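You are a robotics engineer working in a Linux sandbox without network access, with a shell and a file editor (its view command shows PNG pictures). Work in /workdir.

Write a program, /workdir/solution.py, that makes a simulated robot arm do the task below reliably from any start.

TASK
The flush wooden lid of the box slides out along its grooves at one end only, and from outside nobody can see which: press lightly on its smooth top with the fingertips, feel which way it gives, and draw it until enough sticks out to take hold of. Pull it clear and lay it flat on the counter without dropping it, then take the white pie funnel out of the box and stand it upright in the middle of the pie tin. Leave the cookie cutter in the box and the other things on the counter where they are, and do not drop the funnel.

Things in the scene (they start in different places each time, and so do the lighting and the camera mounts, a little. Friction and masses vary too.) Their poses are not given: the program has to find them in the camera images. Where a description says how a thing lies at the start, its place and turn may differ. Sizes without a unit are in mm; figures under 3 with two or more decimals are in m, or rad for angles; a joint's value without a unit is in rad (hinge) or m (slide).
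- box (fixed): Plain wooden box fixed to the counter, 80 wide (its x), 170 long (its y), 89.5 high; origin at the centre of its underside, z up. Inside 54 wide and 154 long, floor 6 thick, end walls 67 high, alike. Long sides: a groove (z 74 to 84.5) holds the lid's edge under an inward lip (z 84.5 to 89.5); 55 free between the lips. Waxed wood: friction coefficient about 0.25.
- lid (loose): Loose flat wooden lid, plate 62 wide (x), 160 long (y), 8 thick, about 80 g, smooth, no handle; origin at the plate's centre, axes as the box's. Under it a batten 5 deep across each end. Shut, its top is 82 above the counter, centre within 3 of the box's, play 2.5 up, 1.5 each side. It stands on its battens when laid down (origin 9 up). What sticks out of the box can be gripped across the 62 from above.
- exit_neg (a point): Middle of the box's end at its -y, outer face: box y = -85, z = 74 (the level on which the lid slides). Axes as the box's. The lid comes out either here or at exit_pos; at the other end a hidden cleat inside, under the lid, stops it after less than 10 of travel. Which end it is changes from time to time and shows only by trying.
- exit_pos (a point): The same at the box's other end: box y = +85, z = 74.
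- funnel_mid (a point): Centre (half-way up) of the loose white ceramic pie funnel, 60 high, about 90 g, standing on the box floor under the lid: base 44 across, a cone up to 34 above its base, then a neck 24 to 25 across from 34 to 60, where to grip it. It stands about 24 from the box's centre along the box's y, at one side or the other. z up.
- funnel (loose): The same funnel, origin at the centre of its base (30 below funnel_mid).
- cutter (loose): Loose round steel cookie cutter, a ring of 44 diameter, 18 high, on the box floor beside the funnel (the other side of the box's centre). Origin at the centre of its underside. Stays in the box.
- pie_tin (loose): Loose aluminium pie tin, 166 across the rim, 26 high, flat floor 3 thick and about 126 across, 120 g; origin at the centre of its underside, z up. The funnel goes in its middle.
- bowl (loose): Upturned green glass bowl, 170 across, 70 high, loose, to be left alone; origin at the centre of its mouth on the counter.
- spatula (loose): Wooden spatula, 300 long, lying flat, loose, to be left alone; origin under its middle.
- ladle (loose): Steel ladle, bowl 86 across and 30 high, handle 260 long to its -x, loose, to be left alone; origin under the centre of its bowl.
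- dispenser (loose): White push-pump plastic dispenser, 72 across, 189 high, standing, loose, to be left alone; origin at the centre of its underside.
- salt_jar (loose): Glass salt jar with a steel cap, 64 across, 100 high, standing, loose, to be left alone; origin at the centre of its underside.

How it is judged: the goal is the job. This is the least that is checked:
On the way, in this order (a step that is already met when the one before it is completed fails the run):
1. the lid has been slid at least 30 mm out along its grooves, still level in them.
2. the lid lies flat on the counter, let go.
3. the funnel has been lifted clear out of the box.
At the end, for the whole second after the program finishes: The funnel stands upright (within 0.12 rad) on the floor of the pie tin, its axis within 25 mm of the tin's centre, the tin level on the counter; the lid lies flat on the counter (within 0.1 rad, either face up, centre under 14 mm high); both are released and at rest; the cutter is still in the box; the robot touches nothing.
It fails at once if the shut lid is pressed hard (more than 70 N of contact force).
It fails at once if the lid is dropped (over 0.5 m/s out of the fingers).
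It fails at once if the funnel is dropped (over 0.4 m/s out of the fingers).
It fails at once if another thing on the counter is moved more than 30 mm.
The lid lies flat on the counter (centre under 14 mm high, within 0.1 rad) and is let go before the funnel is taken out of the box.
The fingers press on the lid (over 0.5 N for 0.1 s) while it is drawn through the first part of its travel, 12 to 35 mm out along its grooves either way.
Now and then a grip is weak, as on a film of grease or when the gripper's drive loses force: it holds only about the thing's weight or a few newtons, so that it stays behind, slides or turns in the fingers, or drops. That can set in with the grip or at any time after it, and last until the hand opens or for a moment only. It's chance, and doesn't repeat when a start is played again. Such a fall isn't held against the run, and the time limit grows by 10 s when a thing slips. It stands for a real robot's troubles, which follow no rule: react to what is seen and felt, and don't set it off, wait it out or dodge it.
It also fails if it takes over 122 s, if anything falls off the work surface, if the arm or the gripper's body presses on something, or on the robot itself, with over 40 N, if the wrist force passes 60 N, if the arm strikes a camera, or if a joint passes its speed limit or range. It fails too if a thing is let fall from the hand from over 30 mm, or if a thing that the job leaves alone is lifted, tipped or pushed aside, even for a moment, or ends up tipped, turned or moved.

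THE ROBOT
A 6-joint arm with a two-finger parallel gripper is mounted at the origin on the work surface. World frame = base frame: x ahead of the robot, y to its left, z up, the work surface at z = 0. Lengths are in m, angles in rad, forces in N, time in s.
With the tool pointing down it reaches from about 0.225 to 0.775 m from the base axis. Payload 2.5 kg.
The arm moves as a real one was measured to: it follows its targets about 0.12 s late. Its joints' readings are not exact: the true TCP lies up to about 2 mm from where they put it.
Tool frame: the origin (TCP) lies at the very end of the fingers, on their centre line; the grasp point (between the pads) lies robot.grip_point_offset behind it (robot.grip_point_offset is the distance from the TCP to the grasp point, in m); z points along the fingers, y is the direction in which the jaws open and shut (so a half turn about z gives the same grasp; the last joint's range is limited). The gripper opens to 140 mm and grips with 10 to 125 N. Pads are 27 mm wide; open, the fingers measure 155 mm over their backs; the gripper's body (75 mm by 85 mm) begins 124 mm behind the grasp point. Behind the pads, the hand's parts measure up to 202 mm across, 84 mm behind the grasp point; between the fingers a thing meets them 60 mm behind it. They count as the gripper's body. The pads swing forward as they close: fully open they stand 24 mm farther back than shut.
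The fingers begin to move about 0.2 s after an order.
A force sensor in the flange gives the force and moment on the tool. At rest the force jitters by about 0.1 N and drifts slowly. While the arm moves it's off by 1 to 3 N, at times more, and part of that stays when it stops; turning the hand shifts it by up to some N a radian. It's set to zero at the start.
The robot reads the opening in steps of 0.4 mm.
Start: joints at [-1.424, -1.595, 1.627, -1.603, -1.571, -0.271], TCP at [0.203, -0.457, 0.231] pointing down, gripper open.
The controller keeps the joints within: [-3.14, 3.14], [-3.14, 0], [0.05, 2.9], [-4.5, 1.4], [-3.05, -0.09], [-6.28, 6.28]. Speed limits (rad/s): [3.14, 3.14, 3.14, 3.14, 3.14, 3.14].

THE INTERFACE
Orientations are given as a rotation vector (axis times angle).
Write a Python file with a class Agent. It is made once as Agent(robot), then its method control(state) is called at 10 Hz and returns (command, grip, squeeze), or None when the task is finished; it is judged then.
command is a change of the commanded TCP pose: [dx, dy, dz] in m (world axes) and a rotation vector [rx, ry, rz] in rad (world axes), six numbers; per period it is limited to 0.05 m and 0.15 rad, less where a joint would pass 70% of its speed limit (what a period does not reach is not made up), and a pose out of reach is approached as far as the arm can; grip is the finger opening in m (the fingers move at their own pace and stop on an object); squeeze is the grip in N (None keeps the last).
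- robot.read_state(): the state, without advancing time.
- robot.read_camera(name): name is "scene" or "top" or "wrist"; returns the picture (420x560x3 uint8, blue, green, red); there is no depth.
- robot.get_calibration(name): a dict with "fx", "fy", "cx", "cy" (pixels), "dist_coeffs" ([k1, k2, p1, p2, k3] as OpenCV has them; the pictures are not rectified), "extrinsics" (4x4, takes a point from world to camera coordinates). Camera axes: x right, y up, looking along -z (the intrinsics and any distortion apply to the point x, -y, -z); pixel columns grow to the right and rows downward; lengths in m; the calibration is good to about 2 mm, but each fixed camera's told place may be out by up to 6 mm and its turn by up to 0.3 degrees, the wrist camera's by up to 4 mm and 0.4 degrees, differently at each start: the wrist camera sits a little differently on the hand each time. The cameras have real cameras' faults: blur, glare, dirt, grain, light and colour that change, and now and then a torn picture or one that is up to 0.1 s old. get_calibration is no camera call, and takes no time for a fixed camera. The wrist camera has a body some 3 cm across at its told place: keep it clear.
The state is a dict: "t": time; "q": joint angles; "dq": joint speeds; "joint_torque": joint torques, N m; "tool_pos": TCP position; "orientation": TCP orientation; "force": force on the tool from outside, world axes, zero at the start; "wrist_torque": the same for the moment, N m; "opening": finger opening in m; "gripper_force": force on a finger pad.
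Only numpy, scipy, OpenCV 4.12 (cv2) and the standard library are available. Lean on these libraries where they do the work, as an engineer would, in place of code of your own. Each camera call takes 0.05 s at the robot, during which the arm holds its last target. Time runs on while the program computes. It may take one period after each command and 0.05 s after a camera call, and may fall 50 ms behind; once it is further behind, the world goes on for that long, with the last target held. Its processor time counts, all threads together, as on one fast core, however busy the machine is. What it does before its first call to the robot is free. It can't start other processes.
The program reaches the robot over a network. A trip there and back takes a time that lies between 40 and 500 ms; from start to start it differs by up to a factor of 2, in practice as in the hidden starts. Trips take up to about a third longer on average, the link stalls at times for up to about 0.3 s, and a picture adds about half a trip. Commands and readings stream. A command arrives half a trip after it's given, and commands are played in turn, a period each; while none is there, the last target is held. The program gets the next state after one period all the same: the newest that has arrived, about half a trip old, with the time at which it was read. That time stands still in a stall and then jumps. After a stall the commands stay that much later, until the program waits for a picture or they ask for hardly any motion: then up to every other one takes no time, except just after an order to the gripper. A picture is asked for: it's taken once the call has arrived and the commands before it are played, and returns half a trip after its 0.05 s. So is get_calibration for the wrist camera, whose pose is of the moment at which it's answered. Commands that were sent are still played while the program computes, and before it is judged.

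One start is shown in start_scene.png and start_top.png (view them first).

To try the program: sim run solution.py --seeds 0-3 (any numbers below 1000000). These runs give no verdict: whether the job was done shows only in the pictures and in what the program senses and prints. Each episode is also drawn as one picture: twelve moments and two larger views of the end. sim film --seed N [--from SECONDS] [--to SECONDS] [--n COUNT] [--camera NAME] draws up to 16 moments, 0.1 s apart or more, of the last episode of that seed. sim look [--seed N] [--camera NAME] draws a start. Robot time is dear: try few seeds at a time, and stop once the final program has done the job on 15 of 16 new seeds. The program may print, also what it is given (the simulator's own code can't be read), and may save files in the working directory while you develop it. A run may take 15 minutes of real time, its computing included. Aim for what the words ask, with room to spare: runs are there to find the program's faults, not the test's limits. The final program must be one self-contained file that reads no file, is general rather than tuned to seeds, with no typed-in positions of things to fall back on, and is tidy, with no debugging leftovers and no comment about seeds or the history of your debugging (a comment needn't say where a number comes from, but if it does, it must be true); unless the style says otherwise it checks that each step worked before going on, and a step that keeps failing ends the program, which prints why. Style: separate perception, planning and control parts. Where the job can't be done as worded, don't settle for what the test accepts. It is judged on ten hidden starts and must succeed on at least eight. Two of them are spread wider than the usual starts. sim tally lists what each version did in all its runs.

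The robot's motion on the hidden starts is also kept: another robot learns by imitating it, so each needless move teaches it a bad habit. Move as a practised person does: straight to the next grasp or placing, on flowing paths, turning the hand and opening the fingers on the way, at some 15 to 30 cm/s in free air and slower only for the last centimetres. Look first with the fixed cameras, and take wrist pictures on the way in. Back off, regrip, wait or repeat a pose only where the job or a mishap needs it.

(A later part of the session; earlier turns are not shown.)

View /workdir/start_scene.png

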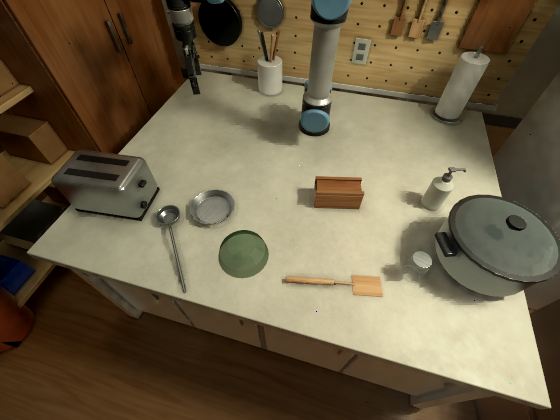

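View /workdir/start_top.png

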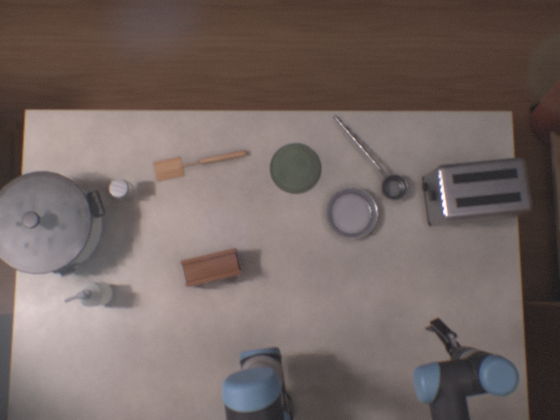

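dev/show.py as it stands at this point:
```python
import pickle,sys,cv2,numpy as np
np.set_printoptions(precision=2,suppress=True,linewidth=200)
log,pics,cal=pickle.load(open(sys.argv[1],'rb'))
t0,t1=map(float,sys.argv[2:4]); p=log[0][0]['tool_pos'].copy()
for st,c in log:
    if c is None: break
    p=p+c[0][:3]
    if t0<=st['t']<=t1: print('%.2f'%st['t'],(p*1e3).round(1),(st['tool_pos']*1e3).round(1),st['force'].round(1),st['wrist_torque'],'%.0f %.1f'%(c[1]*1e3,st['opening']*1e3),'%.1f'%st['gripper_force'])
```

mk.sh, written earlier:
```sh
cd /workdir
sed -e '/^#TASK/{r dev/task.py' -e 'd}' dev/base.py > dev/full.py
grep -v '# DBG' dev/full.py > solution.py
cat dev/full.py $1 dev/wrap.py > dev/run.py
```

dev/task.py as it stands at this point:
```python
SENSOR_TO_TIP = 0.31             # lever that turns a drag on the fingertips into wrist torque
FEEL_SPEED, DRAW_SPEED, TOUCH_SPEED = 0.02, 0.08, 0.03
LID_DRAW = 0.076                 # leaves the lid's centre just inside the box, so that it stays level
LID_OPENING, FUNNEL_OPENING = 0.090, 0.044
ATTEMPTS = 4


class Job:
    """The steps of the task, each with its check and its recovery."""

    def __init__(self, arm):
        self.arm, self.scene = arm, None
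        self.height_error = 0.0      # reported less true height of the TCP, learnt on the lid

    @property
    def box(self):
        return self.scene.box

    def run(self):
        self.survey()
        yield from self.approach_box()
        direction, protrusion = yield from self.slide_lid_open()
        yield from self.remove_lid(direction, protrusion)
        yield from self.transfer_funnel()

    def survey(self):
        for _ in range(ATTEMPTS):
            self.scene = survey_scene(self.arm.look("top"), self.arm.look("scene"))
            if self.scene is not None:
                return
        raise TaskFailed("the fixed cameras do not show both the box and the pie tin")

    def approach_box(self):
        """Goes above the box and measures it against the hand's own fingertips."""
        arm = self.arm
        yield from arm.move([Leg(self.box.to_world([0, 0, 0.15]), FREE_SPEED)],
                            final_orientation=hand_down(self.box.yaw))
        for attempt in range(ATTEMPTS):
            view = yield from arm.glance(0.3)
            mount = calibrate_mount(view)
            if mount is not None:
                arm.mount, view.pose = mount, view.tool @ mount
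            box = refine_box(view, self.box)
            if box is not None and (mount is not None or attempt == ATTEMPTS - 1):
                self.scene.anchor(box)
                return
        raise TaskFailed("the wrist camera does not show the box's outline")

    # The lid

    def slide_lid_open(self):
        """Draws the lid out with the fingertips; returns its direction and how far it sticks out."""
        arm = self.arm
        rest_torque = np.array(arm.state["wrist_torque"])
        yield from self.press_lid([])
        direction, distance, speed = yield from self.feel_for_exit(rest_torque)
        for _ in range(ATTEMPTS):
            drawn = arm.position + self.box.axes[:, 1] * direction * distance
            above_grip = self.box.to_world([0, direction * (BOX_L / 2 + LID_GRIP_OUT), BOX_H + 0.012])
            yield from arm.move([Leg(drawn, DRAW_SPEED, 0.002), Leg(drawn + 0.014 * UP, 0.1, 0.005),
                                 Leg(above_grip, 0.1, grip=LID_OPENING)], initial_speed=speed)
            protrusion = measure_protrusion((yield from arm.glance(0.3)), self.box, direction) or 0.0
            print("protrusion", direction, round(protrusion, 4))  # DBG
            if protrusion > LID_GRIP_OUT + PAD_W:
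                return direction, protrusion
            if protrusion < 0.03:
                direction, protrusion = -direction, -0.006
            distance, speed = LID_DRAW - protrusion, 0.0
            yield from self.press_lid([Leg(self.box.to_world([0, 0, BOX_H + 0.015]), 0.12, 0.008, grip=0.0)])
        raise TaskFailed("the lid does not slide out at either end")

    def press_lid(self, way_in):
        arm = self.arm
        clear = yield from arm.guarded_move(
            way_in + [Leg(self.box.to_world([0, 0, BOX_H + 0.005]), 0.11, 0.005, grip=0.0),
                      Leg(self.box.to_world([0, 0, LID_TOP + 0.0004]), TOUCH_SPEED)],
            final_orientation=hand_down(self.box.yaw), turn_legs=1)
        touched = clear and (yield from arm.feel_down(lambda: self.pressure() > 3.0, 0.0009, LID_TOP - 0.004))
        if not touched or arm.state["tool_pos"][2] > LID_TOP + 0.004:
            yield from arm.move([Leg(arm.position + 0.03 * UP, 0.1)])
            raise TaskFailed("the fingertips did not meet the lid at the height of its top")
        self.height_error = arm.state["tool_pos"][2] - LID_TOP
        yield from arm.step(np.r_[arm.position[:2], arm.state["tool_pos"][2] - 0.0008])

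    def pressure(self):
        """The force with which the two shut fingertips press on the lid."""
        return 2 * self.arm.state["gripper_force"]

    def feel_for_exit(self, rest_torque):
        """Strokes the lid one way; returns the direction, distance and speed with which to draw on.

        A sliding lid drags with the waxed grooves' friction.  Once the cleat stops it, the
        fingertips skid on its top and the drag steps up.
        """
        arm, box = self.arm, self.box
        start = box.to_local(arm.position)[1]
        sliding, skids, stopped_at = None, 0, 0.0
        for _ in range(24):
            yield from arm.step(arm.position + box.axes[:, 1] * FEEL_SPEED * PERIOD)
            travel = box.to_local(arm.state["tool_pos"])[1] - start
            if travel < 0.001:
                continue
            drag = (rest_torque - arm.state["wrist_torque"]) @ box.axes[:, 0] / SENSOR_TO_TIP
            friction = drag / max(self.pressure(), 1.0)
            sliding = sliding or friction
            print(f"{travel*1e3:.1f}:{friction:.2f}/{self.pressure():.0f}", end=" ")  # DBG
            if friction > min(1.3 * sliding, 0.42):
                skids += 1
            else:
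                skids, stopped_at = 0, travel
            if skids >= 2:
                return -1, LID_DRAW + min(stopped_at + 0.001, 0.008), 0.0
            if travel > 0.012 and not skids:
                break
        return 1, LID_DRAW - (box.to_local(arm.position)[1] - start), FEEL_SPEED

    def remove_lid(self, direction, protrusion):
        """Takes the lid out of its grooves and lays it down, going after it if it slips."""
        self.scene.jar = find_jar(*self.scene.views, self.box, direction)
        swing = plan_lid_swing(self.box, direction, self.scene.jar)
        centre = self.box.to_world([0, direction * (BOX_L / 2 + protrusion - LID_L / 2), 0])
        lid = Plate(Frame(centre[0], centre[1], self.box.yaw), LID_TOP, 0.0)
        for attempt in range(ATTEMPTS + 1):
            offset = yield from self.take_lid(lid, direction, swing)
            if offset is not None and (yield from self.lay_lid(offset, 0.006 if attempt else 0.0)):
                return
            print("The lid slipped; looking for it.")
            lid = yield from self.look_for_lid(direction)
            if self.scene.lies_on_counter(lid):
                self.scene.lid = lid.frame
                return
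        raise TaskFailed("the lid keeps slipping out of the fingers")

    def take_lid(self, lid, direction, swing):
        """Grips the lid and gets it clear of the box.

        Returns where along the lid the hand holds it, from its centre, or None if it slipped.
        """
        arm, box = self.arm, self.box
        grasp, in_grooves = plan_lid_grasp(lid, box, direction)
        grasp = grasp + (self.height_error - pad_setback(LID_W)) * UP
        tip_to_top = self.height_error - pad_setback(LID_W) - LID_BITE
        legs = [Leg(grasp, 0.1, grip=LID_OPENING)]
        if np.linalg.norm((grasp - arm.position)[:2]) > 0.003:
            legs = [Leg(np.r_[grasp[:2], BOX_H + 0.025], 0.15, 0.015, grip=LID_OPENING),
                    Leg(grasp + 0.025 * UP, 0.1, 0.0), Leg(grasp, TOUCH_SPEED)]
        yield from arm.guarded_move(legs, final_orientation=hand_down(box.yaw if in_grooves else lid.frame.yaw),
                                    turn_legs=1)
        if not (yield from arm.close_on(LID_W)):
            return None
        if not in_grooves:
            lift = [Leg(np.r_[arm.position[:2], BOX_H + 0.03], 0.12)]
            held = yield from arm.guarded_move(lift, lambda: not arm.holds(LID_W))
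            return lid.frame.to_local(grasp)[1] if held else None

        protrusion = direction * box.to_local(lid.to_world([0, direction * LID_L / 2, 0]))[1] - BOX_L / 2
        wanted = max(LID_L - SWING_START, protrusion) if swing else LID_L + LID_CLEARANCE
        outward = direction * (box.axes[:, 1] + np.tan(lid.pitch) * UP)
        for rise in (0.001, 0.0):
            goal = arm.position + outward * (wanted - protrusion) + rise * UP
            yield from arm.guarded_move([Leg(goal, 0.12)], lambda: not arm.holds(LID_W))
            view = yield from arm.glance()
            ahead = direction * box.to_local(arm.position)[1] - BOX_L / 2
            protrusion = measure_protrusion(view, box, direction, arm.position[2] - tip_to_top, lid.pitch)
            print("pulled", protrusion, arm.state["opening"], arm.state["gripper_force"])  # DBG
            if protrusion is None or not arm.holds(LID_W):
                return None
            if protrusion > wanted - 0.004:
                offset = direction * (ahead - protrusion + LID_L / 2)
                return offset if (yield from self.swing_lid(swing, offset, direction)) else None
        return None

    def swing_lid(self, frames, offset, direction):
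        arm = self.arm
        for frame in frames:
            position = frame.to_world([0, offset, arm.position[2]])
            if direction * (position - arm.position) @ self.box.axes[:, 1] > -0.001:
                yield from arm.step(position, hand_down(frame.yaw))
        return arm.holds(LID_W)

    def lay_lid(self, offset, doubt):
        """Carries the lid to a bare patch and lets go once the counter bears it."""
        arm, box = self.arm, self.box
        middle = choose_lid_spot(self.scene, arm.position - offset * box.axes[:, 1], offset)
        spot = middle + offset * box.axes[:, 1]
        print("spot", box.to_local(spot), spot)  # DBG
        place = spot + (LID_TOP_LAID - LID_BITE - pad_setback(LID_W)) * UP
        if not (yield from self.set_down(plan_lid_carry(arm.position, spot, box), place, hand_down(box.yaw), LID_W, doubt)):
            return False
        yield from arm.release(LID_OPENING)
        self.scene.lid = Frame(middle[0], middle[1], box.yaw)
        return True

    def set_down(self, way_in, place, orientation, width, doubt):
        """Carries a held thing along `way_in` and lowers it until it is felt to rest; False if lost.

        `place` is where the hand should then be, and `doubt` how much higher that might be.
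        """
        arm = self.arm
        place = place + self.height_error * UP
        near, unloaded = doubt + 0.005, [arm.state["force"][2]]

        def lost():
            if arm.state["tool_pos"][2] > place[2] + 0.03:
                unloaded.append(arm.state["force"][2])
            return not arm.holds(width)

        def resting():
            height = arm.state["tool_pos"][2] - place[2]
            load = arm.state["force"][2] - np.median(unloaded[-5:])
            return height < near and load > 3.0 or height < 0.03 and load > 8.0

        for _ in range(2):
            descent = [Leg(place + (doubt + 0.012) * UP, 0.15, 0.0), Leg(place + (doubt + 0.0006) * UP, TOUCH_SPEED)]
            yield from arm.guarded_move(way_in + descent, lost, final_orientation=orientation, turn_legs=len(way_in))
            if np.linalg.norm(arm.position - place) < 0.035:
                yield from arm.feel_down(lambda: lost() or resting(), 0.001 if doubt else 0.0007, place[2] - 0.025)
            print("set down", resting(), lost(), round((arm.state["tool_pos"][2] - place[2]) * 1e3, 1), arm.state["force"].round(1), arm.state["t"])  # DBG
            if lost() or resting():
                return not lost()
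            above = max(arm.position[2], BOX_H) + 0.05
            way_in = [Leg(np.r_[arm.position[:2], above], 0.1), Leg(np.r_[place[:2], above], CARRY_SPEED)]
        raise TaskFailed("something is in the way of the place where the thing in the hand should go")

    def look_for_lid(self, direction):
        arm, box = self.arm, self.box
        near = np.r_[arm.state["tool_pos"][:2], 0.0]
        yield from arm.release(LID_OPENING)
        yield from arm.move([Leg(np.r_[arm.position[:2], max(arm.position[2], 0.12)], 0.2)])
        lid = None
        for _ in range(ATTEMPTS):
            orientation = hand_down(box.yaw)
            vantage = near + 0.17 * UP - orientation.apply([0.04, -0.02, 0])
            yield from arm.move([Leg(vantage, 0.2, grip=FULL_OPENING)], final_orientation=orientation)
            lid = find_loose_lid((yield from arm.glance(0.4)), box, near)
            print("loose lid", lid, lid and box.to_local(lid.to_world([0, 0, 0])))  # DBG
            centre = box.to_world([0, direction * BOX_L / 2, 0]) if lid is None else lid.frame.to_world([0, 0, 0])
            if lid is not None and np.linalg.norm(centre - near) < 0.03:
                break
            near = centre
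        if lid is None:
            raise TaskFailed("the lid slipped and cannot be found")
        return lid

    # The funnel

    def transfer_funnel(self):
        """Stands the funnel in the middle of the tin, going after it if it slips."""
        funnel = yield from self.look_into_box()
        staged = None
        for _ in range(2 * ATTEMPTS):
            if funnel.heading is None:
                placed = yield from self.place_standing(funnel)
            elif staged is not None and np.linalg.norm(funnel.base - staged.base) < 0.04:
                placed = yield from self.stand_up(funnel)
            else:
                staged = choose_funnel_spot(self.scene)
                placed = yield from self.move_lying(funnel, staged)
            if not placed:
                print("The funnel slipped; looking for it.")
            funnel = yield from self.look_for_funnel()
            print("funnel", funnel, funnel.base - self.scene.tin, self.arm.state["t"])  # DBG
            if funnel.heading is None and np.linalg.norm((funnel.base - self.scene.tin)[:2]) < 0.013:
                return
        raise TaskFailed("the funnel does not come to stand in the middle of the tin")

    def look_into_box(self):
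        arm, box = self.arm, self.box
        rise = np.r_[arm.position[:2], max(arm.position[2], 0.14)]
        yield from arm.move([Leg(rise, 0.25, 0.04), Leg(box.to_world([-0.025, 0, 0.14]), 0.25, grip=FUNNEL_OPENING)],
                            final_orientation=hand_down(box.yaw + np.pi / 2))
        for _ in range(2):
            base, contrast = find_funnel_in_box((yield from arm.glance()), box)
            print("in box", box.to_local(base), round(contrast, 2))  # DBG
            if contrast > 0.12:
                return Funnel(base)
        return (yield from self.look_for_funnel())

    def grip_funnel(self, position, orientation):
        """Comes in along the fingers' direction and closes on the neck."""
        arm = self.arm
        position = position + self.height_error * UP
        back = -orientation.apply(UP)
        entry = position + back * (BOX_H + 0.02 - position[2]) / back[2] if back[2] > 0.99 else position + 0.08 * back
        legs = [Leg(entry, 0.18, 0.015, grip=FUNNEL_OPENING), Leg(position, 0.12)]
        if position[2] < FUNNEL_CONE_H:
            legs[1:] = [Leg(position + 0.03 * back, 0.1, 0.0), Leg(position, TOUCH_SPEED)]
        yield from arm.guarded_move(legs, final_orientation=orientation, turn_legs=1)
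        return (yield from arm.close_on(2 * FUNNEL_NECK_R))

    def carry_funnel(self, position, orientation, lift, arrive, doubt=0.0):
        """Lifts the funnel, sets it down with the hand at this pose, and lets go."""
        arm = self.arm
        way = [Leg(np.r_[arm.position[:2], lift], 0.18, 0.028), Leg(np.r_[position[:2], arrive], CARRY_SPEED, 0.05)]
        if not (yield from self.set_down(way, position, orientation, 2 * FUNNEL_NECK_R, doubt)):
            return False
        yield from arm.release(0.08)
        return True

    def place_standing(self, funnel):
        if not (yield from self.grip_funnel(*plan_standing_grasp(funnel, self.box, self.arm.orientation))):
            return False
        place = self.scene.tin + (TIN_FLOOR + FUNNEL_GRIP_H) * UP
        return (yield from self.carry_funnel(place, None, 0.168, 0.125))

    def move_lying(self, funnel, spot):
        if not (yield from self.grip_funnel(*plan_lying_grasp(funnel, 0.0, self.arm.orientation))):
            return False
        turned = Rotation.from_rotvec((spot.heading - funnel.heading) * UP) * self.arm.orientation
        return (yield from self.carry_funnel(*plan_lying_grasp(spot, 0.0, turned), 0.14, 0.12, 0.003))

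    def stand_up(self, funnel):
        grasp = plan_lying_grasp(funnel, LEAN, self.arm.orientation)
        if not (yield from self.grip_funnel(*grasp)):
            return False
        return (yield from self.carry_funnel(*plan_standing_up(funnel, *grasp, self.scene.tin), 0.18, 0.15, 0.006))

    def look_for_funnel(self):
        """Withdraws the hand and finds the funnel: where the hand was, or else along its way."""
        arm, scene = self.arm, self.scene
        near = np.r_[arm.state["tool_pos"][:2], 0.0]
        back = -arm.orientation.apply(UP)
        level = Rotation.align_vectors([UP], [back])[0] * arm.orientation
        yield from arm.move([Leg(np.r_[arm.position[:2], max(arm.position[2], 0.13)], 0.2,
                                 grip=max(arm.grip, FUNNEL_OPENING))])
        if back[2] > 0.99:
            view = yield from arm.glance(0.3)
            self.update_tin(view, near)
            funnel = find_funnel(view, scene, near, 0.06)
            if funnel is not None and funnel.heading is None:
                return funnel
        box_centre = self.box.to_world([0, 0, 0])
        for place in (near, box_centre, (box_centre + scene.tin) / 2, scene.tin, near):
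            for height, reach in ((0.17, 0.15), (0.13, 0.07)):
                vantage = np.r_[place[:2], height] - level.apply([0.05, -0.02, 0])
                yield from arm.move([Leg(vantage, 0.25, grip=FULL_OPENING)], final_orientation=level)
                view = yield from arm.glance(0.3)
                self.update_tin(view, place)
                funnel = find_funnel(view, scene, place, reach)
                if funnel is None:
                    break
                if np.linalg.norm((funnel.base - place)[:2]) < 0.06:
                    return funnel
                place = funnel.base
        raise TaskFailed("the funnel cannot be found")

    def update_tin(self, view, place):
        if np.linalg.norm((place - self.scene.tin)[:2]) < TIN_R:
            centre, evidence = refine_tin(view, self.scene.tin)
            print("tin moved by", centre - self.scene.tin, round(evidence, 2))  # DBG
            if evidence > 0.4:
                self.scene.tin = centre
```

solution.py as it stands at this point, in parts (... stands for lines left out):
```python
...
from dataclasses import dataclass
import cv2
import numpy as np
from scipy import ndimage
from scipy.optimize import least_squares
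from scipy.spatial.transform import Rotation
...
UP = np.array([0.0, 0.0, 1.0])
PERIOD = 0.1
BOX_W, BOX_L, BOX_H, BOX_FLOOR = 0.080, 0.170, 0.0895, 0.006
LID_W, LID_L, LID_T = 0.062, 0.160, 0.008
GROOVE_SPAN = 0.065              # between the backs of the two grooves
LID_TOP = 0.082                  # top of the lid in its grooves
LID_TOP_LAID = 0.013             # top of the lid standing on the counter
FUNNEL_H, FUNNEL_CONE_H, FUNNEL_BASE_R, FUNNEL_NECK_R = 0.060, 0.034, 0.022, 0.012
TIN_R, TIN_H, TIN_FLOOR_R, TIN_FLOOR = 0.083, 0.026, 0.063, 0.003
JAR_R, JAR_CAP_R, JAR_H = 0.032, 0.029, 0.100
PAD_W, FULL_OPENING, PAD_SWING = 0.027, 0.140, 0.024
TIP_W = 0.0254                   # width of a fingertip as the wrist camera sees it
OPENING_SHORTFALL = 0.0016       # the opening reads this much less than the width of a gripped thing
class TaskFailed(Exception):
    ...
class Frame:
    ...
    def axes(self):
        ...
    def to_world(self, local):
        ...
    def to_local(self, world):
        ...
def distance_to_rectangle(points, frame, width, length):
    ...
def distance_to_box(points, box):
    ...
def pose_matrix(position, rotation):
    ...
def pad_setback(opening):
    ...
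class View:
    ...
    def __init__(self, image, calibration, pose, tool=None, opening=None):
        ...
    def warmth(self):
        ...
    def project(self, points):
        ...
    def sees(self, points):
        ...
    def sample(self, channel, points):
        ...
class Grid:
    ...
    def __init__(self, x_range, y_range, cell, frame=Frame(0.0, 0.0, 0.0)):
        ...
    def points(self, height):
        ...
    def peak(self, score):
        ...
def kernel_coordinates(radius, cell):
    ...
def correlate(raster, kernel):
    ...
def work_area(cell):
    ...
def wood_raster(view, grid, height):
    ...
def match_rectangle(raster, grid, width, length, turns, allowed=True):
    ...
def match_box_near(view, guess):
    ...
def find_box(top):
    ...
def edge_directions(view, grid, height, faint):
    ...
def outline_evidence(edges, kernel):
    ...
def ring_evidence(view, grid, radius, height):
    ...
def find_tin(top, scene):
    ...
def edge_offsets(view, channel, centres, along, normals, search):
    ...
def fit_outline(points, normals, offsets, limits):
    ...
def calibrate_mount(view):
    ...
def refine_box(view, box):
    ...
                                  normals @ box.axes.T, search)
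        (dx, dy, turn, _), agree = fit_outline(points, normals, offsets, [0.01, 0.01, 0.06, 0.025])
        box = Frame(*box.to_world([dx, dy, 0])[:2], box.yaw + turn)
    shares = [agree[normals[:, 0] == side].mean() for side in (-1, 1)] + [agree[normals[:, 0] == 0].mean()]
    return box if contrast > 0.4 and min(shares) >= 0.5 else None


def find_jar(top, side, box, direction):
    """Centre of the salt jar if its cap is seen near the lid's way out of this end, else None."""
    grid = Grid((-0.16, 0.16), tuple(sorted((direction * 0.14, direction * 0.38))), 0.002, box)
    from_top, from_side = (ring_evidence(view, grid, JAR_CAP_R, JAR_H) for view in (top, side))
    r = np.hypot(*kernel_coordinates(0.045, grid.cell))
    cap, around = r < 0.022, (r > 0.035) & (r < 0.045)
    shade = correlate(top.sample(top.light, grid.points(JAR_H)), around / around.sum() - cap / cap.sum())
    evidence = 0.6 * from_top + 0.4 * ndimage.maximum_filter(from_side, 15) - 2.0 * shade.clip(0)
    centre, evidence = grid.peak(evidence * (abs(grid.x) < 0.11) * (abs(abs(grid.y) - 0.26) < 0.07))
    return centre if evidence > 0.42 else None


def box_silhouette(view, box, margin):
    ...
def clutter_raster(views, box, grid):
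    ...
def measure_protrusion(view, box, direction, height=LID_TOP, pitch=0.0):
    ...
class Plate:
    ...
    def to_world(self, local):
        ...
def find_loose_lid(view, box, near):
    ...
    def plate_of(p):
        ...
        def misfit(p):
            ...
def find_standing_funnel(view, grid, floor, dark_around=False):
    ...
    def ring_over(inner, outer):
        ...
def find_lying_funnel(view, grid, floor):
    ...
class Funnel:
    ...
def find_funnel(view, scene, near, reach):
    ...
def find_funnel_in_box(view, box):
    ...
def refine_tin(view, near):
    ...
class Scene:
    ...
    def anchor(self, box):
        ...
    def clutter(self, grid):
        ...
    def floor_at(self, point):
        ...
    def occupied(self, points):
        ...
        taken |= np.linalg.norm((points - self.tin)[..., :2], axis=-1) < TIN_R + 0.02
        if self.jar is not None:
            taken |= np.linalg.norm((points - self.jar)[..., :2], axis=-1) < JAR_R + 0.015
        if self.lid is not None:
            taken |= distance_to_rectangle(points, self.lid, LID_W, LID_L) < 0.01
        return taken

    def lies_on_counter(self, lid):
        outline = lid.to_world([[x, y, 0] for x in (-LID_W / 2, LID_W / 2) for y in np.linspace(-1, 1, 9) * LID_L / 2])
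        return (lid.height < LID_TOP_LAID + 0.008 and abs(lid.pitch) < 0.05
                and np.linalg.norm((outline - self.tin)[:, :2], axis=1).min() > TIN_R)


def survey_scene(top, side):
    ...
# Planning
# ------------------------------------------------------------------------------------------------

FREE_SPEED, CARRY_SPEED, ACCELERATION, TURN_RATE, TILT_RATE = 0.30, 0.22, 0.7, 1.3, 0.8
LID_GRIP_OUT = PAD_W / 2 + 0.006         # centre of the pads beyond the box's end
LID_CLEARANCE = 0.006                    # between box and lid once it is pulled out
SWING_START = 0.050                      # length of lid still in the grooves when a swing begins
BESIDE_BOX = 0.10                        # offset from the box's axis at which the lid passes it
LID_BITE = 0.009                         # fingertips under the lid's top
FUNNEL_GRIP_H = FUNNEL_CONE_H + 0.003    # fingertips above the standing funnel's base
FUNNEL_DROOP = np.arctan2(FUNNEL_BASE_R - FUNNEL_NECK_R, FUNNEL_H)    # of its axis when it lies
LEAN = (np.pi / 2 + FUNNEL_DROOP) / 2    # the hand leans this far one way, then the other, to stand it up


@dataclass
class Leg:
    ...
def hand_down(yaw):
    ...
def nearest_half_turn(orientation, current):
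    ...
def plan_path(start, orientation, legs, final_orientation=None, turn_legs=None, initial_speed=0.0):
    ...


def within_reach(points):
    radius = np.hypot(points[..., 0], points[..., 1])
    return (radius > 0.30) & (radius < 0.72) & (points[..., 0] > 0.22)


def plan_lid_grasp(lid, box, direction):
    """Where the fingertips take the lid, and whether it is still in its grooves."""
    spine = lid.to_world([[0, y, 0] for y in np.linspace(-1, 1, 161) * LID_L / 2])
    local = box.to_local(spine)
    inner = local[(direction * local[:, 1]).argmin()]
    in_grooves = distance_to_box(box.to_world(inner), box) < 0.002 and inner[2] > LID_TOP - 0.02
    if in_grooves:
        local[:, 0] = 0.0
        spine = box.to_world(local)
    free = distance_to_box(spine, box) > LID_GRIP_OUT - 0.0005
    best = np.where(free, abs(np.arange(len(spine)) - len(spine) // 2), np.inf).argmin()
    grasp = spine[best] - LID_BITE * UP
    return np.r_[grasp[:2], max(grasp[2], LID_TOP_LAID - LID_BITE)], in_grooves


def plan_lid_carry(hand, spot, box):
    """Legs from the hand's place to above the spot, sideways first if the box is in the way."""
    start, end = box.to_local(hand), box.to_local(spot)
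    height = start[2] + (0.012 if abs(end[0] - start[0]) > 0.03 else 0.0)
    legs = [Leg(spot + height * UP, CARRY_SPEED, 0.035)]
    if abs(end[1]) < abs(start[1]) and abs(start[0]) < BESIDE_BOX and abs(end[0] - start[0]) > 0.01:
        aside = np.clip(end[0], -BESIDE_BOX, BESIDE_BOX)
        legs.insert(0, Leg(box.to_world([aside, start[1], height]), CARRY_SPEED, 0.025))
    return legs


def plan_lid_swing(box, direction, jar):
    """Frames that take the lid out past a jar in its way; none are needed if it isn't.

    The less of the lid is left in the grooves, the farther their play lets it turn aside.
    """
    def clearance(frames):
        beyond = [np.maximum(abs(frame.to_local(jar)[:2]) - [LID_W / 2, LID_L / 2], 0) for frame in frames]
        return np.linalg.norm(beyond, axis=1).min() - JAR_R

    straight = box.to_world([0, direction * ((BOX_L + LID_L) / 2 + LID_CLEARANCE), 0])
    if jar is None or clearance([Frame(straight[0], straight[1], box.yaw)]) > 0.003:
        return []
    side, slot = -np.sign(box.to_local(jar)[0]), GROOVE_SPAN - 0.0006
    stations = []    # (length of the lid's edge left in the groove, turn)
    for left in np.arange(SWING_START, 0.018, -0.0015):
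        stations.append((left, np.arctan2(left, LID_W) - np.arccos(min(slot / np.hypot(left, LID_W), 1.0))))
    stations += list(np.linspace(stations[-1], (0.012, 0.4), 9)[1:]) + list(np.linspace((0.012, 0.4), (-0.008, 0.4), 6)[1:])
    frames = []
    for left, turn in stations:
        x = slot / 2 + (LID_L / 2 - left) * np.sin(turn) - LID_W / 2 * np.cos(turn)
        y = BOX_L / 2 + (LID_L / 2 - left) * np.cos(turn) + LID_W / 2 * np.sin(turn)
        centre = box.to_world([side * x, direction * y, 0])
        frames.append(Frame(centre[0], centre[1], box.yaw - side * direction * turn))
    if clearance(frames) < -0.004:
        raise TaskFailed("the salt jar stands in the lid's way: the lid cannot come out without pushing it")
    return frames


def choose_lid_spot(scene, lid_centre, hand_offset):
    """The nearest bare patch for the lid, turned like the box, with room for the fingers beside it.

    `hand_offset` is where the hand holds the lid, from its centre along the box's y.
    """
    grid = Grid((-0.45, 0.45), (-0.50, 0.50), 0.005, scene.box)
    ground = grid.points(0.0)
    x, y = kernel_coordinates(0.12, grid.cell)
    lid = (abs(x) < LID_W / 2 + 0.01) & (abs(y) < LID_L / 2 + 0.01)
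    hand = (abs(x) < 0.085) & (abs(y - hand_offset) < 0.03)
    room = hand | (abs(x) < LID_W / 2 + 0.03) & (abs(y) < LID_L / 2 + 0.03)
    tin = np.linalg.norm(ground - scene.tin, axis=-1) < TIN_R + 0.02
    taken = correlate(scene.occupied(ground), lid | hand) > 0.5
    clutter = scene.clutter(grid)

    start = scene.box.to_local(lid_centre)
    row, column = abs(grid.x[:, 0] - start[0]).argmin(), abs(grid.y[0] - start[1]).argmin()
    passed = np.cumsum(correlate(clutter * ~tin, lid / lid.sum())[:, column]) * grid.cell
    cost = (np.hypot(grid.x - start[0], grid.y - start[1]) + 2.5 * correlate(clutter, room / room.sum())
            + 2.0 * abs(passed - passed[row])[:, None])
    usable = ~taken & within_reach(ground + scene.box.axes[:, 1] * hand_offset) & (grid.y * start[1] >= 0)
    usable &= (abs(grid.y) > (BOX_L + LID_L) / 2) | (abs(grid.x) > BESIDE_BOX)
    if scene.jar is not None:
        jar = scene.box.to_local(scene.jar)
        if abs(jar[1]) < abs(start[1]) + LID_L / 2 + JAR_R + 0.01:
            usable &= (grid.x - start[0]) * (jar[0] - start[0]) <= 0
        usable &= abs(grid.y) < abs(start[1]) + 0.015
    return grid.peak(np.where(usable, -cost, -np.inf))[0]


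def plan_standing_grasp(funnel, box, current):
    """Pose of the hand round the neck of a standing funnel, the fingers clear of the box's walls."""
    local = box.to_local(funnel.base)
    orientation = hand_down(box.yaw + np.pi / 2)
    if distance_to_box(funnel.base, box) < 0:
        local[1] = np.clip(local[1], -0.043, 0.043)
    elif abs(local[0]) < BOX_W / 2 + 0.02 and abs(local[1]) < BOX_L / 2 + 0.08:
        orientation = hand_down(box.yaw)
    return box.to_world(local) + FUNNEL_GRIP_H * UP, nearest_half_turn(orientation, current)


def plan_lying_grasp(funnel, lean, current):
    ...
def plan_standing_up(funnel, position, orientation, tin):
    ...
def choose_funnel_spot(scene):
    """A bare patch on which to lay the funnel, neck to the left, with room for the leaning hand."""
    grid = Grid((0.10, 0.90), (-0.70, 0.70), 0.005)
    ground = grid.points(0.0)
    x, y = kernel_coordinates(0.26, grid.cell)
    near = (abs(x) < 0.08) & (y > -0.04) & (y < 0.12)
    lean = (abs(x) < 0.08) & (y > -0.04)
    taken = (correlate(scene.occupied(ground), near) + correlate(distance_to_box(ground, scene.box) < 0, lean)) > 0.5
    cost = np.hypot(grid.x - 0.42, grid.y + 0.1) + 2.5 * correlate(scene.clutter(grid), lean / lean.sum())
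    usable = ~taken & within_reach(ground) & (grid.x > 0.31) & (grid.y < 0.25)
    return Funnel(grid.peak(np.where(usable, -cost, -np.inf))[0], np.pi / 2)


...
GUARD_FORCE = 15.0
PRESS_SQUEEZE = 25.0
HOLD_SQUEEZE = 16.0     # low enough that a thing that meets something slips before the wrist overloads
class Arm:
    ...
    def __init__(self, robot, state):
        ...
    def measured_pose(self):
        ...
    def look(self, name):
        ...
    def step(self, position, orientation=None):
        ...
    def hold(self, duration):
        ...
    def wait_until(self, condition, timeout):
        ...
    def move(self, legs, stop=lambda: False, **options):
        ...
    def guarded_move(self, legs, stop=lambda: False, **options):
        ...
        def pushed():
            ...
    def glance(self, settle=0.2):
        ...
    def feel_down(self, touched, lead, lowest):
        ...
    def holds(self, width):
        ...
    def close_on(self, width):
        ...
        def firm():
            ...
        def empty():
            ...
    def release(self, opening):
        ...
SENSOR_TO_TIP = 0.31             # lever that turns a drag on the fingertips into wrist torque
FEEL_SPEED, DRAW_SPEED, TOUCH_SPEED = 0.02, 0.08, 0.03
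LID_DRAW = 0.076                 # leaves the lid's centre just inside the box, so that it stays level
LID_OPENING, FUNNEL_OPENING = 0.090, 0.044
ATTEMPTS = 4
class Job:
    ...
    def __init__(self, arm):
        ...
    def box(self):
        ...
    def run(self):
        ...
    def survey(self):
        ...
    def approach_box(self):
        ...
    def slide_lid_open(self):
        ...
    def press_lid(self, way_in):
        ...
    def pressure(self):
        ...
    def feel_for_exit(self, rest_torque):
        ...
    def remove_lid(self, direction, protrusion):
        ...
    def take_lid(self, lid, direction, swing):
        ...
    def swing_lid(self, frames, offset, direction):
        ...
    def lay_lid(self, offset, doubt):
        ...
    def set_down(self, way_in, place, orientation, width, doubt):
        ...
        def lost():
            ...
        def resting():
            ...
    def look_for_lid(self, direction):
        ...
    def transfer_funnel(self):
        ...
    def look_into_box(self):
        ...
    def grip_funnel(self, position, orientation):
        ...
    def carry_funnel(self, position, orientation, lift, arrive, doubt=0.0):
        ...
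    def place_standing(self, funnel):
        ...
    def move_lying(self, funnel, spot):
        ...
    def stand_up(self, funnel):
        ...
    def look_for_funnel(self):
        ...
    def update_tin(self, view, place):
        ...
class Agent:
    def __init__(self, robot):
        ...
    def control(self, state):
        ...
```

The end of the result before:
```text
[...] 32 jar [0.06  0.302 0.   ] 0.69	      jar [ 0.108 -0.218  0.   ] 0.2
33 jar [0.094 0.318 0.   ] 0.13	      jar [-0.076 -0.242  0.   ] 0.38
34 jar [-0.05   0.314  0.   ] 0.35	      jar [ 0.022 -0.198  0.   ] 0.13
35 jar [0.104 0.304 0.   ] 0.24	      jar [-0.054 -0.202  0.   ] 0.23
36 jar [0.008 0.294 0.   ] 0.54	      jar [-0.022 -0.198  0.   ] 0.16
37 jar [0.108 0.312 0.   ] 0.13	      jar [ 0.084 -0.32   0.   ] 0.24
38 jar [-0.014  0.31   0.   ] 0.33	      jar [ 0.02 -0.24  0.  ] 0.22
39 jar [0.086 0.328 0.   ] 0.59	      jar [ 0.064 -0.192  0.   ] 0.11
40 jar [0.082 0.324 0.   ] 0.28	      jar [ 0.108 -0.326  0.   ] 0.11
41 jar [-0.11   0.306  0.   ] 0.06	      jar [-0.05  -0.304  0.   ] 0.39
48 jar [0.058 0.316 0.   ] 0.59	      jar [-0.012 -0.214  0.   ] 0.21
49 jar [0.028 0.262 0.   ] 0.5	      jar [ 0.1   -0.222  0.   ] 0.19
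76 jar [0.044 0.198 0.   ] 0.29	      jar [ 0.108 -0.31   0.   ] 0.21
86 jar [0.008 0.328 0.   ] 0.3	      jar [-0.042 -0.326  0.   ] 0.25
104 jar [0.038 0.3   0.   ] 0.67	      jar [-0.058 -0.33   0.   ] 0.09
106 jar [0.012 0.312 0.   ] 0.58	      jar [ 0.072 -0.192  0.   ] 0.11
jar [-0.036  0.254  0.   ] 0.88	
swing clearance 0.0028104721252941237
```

```bash
cd /workdir; python3 - <<'E'
s=open('dev/base.py').read()
s=s.replace("def find_jar(top, side, box, direction):","def find_jar(top, side, box, direction, tin):").replace("evidence > 0.42 else","evidence > 0.5 else")
s=s.replace("    centre, evidence = grid.peak(evidence * (abs(grid.x)","    evidence *= np.linalg.norm(grid.points(0.0) - tin, axis=-1) > TIN_R + JAR_R / 2\n    centre, evidence = grid.peak(evidence * (abs(grid.x)")
open('dev/base.py','w').write(s)
E
sed -i 's/find_jar(\*self.scene.views, self.box, direction)/find_jar(*self.scene.views, self.box, direction, self.scene.tin)/' dev/task.py; sh dev/mk.sh;  sim run dev/run.py --seeds 29,49,12 | sed 's/np.float64//g'; sim tally | tail -3
```

```text
seed 29: ran (40.17 s, 0.32 s of it while the program computed)
  peaks (forces smoothed over 0.04 s; joint_speed as a share of its limit): {'wrist_N': 20.71, 'joint_speed': 0.32}
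  printed:
    survey 0.617 0.18 -0.11 0.8 [ 0.49  -0.405  0.   ] 0.67
    /workdir/data/r_243455.pkl
    1.1:0.28/6 3.1:0.28/6 5.1:0.27/6 6.7:0.27/6 9.0:0.27/6 10.9:0.27/6 12.7:0.27/6 protrusion 1 0.071
    jar [-0.036  0.254  0.   ] 0.88
    swing clearance 0.0028104721252942416
    pulled 0.11195122185581359 0.060799 20.157237946987152
    spot [-0.45       -0.47395122  0.        ] [ 0.12545074 -0.23573712  0.        ]
    set down False False 71.9 [ 0.8 -3.9 -1.7] 17.975
    set down True False 2.0 [ 1.   1.4 17.9] 24.2667
    in box [0.001 0.026 0.006] 0.7
    set down True False 0.1 [-4.2  1.7  3.2] 36.6833
    tin moved by [-0.006 -0.004  0.   ] 0.53
    standing [ 0.49773858 -0.39862495  0.003     ] 0.85
    funnel Funnel(base=array([ 0.49773858, -0.39862495,  0.003     ]), heading=None) [0.00515053 0.00480578 0.003     ] 38.65
    Done: the lid lies on the counter and the funnel stands in the tin.
seed 49: ran (28.25 s, 0.23 s of it while the program computed)
  peaks (forces smoothed over 0.04 s; joint_speed as a share of its limit): {'wrist_N': 8.03, 'joint_speed': 0.27}
  printed:
    survey 0.642 0.15 0.06 0.79 [ 0.461 -0.431  0.   ] 0.64
    /workdir/data/r_661746.pkl
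    1.3:0.28/6 3.1:0.27/6 5.1:0.47/6 7.0:0.48/6 protrusion -1 0.068
    jar [ 0.108 -0.252  0.   ] 0.24
    pulled 0.16595936276812856 0.060799 20.227753221988678
    spot [-0.075      -0.34704064  0.        ] [ 0.59293212 -0.19581365  0.        ]
    set down True False 0.1 [-0.5  0.8  3.2] 14.775
    in box [ 0.001 -0.024  0.006] 0.49
    set down True False 0.1 [ 0.8 -0.   2.8] 25.025
    tin moved by [ 0.002 -0.002  0.   ] 0.55
    standing [ 0.46353192 -0.42474422  0.003     ] 0.78
    funnel Funnel(base=array([ 0.46353192, -0.42474422,  0.003     ]), heading=None) [-0.00184623  0.00276399  0.003     ] 26.8
    Done: the lid lies on the counter and the funnel stands in the tin.
seed 12: ran (29.48 s, 0.25 s of it while the program computed)
  peaks (forces smoothed over 0.04 s; joint_speed as a share of its limit): {'wrist_N': 10.94, 'joint_speed': 0.43}
  printed:
    survey 0.518 0.17 -0.17 0.86 [ 0.56  -0.346  0.   ] 0.59
    /workdir/data/r_328887.pkl
    1.5:0.31/8 3.2:0.29/8 5.4:0.30/8 7.4:0.29/8 9.4:0.30/8 11.4:0.29/8 13.4:0.30/8 protrusion 1 0.066
    jar [0.108 0.316 0.   ] 0.56
    pulled 0.1654615737831187 0.060799 20.043450593948364
    spot [0.1        0.14353843 0.        ] [0.64121681 0.29637129 0.        ]
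    set down True False 0.5 [-2.   0.4  5.6] 16.3333
    in box [-0.003 -0.025  0.006] 0.58
    set down True False 0.5 [-1.   0.8  6.1] 26.1333
    tin moved by [6.00000000e-03 1.11022302e-16 0.00000000e+00] 0.57
    standing [ 0.56334344 -0.34536669  0.003     ] 1.19
    funnel Funnel(base=array([ 0.56334344, -0.34536669,  0.003     ]), heading=None) [-0.00480314  0.0008141   0.003     ] 28.025
    Done: the lid lies on the counter and the funnel stands in the tin.
seed 12 drawn, picture: /workdir/pics/film_20_12.png
seed 29 drawn, picture: /workdir/pics/film_20_29.png
seed 49 drawn, picture: /workdir/pics/film_20_49.png
3 run
version 6, dev/run.py: 3 runs, on seeds 6,10,12; peak wrist force 44 N, highest fall 36 mm, largest shift of a thing to be left alone 0 mm
version 7, dev/run.py: 3 runs, on seeds 12,29,49; peak wrist force 21 N, highest fall 1 mm, largest shift of a thing to be left alone 0 mm
The program as it stands hasn't run.
```

```bash
cd /workdir; python3 dev/show.py data/r_243455.pkl 13.5 18.2 | awk 'NR%2'; python3 - <<'E'
s=open('dev/base.py').read()
def rep(a,b):
    global s
    assert a in s,a
    s=s.replace(a,b)
a=s.index('def plan_lid_carry'); b=s.index('def plan_lid_swing')
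s=s[:a]+'''def plan_lid_carry(hand, spot, scene):
    """Legs from the hand's place to above the spot: straight there, or up and over box and jar."""
    start, end = scene.box.to_local(hand), scene.box.to_local(spot)
    if abs(end[1]) < abs(start[1]) - 0.002 or scene.jar_is_near(hand):
        height = max(hand[2], JAR_H + 0.03)
        return [Leg(np.r_[hand[:2], height], 0.18, 0.022), Leg(spot + height * UP, CARRY_SPEED, 0.03)]
    height = hand[2] + (0.012 if abs(end[0] - start[0]) > 0.03 else 0.0)
    return [Leg(spot + height * UP, CARRY_SPEED, 0.035)]


'''+s[b:]
a=s.index('    usable &= (abs(grid.y) > (BOX_L'); b=s.index('def plan_standing_grasp')
s=s[:a]+'''    cost += 0.08 * (abs(grid.y) < abs(start[1]))    # the way back leads over the box
    return cheapest(grid, cost, usable)


'''+s[b:]
rep("Funnel(grid.peak(np.where(usable, -cost, -np.inf))[0], np.pi / 2)","Funnel(cheapest(grid, cost, usable), np.pi / 2)")
rep("def plan_lid_grasp",'''def cheapest(grid, cost, usable):
    if not usable.any():
        raise TaskFailed("there is no free place on the counter within reach")
    return grid.peak(np.where(usable, -cost, -np.inf))[0]


def plan_lid_grasp''')
rep("BESIDE_BOX = 0.10                        # offset from the box's axis at which the lid passes it\n","")
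rep("(radius < 0.72)","(radius < 0.74)")
rep('''    def lies_on_counter''','''    def jar_is_near(self, hand):
        return self.jar is not None and np.linalg.norm((hand - self.jar)[:2]) < JAR_R + 0.10

    def lies_on_counter''')
open('dev/base.py','w').write(s)
E
sed -i 's/plan_lid_carry(arm.position, spot, box)/plan_lid_carry(arm.position, spot, self.scene)/' dev/task.py
cat > dev/mis.py <<'E'
_gm=Arm.guarded_move; _lay=Job.lay_lid; _take=Job.take_lid
MODE=[None]
def take(self,lid,direction,swing):
    k=MODES.pop(0) if MODES else None
    a=self.arm; box=self.box
    if isinstance(k,float):   # lid stays behind with k left in the grooves
        def gm(s,legs,stop=lambda:False,**o):
            if s.holds(LID_W) and s.grip<0.05 and not MODE[0]:
                MODE[0]=1; g=legs[0].goal; d=g-s.position; L=np.linalg.norm(d)
                yield from s.move([Leg(g-d/L*(k+0.006),.1)]); s.grip=0.064; yield from s.hold(.6)
                r=yield from _gm(s,legs,stop,**o); return r
            return (yield from _gm(s,legs,stop,**o))
        MODE[0]=None; Arm.guarded_move=gm
        r=yield from _take(self,lid,direction,swing); Arm.guarded_move=_gm; return r
    r=yield from _take(self,lid,direction,swing)
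    if r is None or k is None: return r
    t=self.scene.tin
    if k=='tin':
        p=t+np.array([-0.10,0.05,0]); R=hand_down(box.yaw+0.7); z=0.021
    else:
        p=box.to_world([-0.15,direction*0.1,0]); R=hand_down(box.yaw-0.8); z=0.002
    yield from a.move([Leg(np.r_[a.position[:2],.13],.2),Leg(p+UP*.13,.2),Leg(p+UP*.04,.15),Leg(p+UP*z,.03)],final_orientation=R,turn_legs=2)
    yield from a.hold(.4); yield from a.release(.08); yield from a.hold(.4)
    return None
Job.take_lid=take
def stop(self):
    yield from self.arm.move([Leg(self.arm.position+UP*.12,.2)])
Job.transfer_funnel=stop
E
(cat dev/mis.py; echo "MODES=[0.045,0.016,'tin']") > dev/m1.py; sh dev/mk.sh dev/m1.py;  sim run dev/run.py --seeds 13,49 | sed 's/np.float64//g'; sim tally | tail -2
```

```text
13.57 [647.6 337.4  71.3] [645.3 329.1  71.2] [ 0.5 -2.6 -1.4] [ 0.07 -0.    0.02] 40 60.8 20.2
13.78 [648.5 340.4  71.3] [646.1 332.2  71.2] [ 0.7 -2.7 -1.2] [0.07 0.   0.02] 40 60.8 20.2
13.97 [649.6 343.5  71.3] [646.9 335.1  71.2] [ 1.  -2.5 -0.7] [0.07 0.01 0.02] 40 60.8 20.2
14.18 [650.9 346.6  71.3] [647.8 338.3  71.2] [ 0.8 -2.7 -1. ] [ 0.06 -0.01  0.02] 40 60.8 20.2
14.38 [652.5 349.7  71.3] [648.8 341.4  71.2] [ 0.8 -3.2 -1.1] [ 0.05 -0.04  0.03] 40 60.8 20.2
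14.57 [654.6 352.9  71.3] [649.9 344.2  71.2] [ 1.  -2.7 -1.5] [ 0.05 -0.06  0.05] 40 60.8 20.2
14.78 [657.5 356.1  71.3] [651.4 347.5  71.2] [ 1.2 -2.7 -0.6] [ 0.02 -0.11  0.05] 40 60.8 20.2
14.97 [663.2 359.3  71.3] [653.  350.5  71.2] [ 1.1 -2.6 -0.9] [ 0.   -0.16  0.07] 40 60.8 20.2
15.18 [668.5 360.8  71.3] [655.4 353.8  71.2] [ 1.9 -3.1 -0.6] [-0.02 -0.22  0.1 ] 40 60.8 20.2
15.38 [674.  362.1  71.3] [659.1 357.   71.3] [ 1.6 -2.9 -0.7] [-0.07 -0.34  0.15] 40 60.8 20.2
15.57 [679.7 363.   71.3] [664.6 359.5  71.3] [ 1.3 -3.7 -1.4] [-0.08 -0.46  0.18] 40 60.8 20.2
15.77 [685.5 363.7  71.3] [669.9 361.   71.3] [ 2.4 -3.6 -1.2] [-0.05 -0.37  0.15] 40 60.8 20.2
15.97 [689.4 370.6  71.3] [675.5 362.3  71.2] [ 1.3 -3.7 -1.1] [0.08 0.01 0.04] 40 60.8 20.2
16.18 [693.3 377.6  71.3] [681.2 363.2  71.2] [-0.1 -3.6 -1.4] [ 0.08 -0.01  0.02] 40 60.8 20.2
16.38 [689.6 375.   71.4] [686.5 366.   71.2] [ 0.1 -3.6 -1. ] [ 0.05 -0.01  0.03] 40 60.8 20.2
16.57 [674.2 358.4  71.8] [690.3 372.4  71.2] [ 1.1 -3.8 -0.7] [ 0.08 -0.    0.05] 40 60.8 20.2
16.77 [645.7 327.4  72.4] [693.9 379.   71.2] [ 2.2 -3.6 -0.6] [ 0.26 -0.14  0.05] 40 60.8 20.2
16.98 [616.2 295.6  73. ] [685.8 370.9  71.3] [ 1.6 -1.9 -0.6] [ 0.16 -0.08  0.04] 40 60.8 20.2
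17.18 [603.7 282.   73.3] [666.7 350.2  72.7] [12.3  8.6  1.4] [ 4.17 -3.49  0.06] 40 60.8 20.2
17.38 [620.4 300.   73.1] [638.3 319.2  73.8] [11.8  7.7 -0.1] [ 3.76 -3.41  0.09] 40 60.8 19.7
17.58 [647.8 329.8  72.9] [609.9 288.5  74.3] [8.8 5.8 0.1] [ 3.42 -2.93  0.1 ] 40 60.8 18.7
17.78 [664.5 347.8  72.7] [608.6 287.2  73.7] [-0.2 -5.2 -1.1] [-0.16  0.18  0.04] 40 60.8 18.3
17.98 [666.7 350.2  76.2] [628.2 308.1  73.3] [ 0.8 -3.9 -1.7] [-0.04  0.07  0.04] 40 60.8 18.3
18.17 [666.7 350.2  95.4] [652.1 334.1  72.8] [ 1.2 -2.9 -0.8] [ 0.1  -0.07  0.03] 40 60.8 18.3
seed 13: ran (46.52 s, 1.18 s of it while the program computed)
  peaks (forces smoothed over 0.04 s; joint_speed as a share of its limit): {'wrist_N': 13.27, 'joint_speed': 0.32}
  printed:
    survey 0.572 0.128 -0.11 0.78 [ 0.566 -0.349  0.   ] 0.64
    /workdir/data/r_392416.pkl
    1.3:0.35/8 1.7:0.35/8 5.0:0.54/8 6.7:0.53/8 protrusion -1 0.0665
    jar [ 0.038 -0.33   0.   ] 0.14
    pulled 0.11900832043986663 0.064156 0.0
    pulled None 0.064156 0.0
    The lid slipped; looking for it.
    loose lid Plate(frame=Frame(x=(0.552946577713984), y=(0.0034493304904315843), yaw=(-0.08684785818242488)), height=(0.10152369302607046), pitch=(0.47625352075969546)) [-0.00238804 -0.12566583  0.10152369]
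    loose lid Plate(frame=Frame(x=(0.5552498322474599), y=(0.00894523382600939), yaw=(-0.10177972769180417)), height=(0.08429295154604421), pitch=(0.16959908657327313)) [-0.00072411 -0.11994383  0.08429295]
    pulled 0.14515151727059722 0.064156 0.0
    pulled 0.14647405809012876 0.064156 0.0
    The lid slipped; looking for it.
    loose lid Plate(frame=Frame(x=(0.5516172629910084), y=(-0.02155655520895303), yaw=(-0.10704361037124123)), height=(0.07276229903430727), pitch=(0.3128971756343521)) [-0.00086772 -0.15066083  0.0727623 ]
    loose lid Plate(frame=Frame(x=(0.5518503744993167), y=(-0.021844956657616144), yaw=(-0.10681357326712834)), height=(0.07150830674067088), pitch=(0.2998048333358142)) [-0.00060335 -0.15092088  0.07150831]
    pulled 0.1430248384052673 0.061918 3.713500164449215
    pulled 0.1429912258178314 0.061918 3.7117208540439606
    The lid slipped; looking for it.
    loose lid Plate(frame=Frame(x=(0.551614175909912), y=(-0.021790422841708557), yaw=(-0.10531968556813712)), height=(0.07370808638763304), pitch=(0.3066767991281045)) [-0.00084421 -0.15089353  0.07370809]
    loose lid Plate(frame=Frame(x=(0.5520751395760433), y=(-0.021075894564848114), yaw=(-0.10815235916434478)), height=(0.07139248824568518), pitch=(0.26603956732587736)) [-0.00046741 -0.15013126  0.07139249]
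    pulled 0.16622893713447556 0.060799 21.293330490589142
    spot [ 4.15471846e-16 -2.77586744e-01  0.00000000e+00] [ 0.53805873 -0.1477592   0.        ]
    set down True False 3.5 [0.5 2.5 4.5] 43.7917
    Done: the lid lies on the counter and the funnel stands in the tin.
seed 49: ran (38.7 s, 1.25 s of it while the program computed)
  peaks (forces smoothed over 0.04 s; joint_speed as a share of its limit): {'wrist_N': 7.86, 'joint_speed': 0.27}
  printed:
    survey 0.642 0.15 0.06 0.79 [ 0.461 -0.431  0.   ] 0.64
    /workdir/data/r_661746.pkl
    1.5:0.27/6 3.3:0.27/6 5.1:0.48/6 7.0:0.48/6 protrusion -1 0.068
    jar [ 0.108 -0.252  0.   ] 0.24
    pulled 0.11897999032277735 0.064156 0.0
    pulled None 0.064156 0.0
    The lid slipped; looking for it.
    loose lid Plate(frame=Frame(x=(0.6510655770264254), y=(0.02586818403746152), yaw=(0.09933732788528805)), height=(0.11049822837762883), pitch=(0.5458244578176285)) [-0.00211503 -0.12984535  0.11049823]
    loose lid Plate(frame=Frame(x=(0.651836624986101), y=(0.024392528580697015), yaw=(0.11350662109735236)), height=(0.1002573748012436), pitch=(0.5296812680655544)) [-0.00144449 -0.13136931  0.10025737]
    The lid slipped; looking for it.
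    loose lid Plate(frame=Frame(x=(0.6521385500808596), y=(0.028826371556765984), yaw=(0.09635169889544981)), height=(0.09509901824077377), pitch=(0.4214994598285475)) [-0.00084644 -0.12696563  0.09509902]
    The lid slipped; looking for it.
    loose lid Plate(frame=Frame(x=(0.6521098688596916), y=(0.028437831618724884), yaw=(0.09980267651699223)), height=(0.09510399107205626), pitch=(0.4196744710092351)) [-0.00090106 -0.12735138  0.09510399]
    The lid slipped; looking for it.
    loose lid Plate(frame=Frame(x=(0.6522527989348229), y=(0.025664020035223847), yaw=(0.10722081543362148)), height=(0.09461382160906093), pitch=(0.4798682288282534)) [-0.00094414 -0.13012853  0.09461382]
    The lid slipped; looking for it.
    loose lid Plate(frame=Frame(x=(0.6521108512236258), y=(0.027353476080212408), yaw=(0.10204953147129642)), height=(0.09568057136748265), pitch=(0.45069523433277753)) [-0.00097267 -0.12843336  0.09568057]
    Stopped: the lid keeps slipping out of the fingers
seed 13 drawn, picture: /workdir/pics/film_22_13.png
seed 49 drawn, picture: /workdir/pics/film_22_49.png
2 run
version 8, dev/run.py: 2 runs, on seeds 13,49; peak wrist force 13 N, highest fall 2 mm, largest shift of a thing to be left alone 0 mm
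The program as it stands hasn't run.
```

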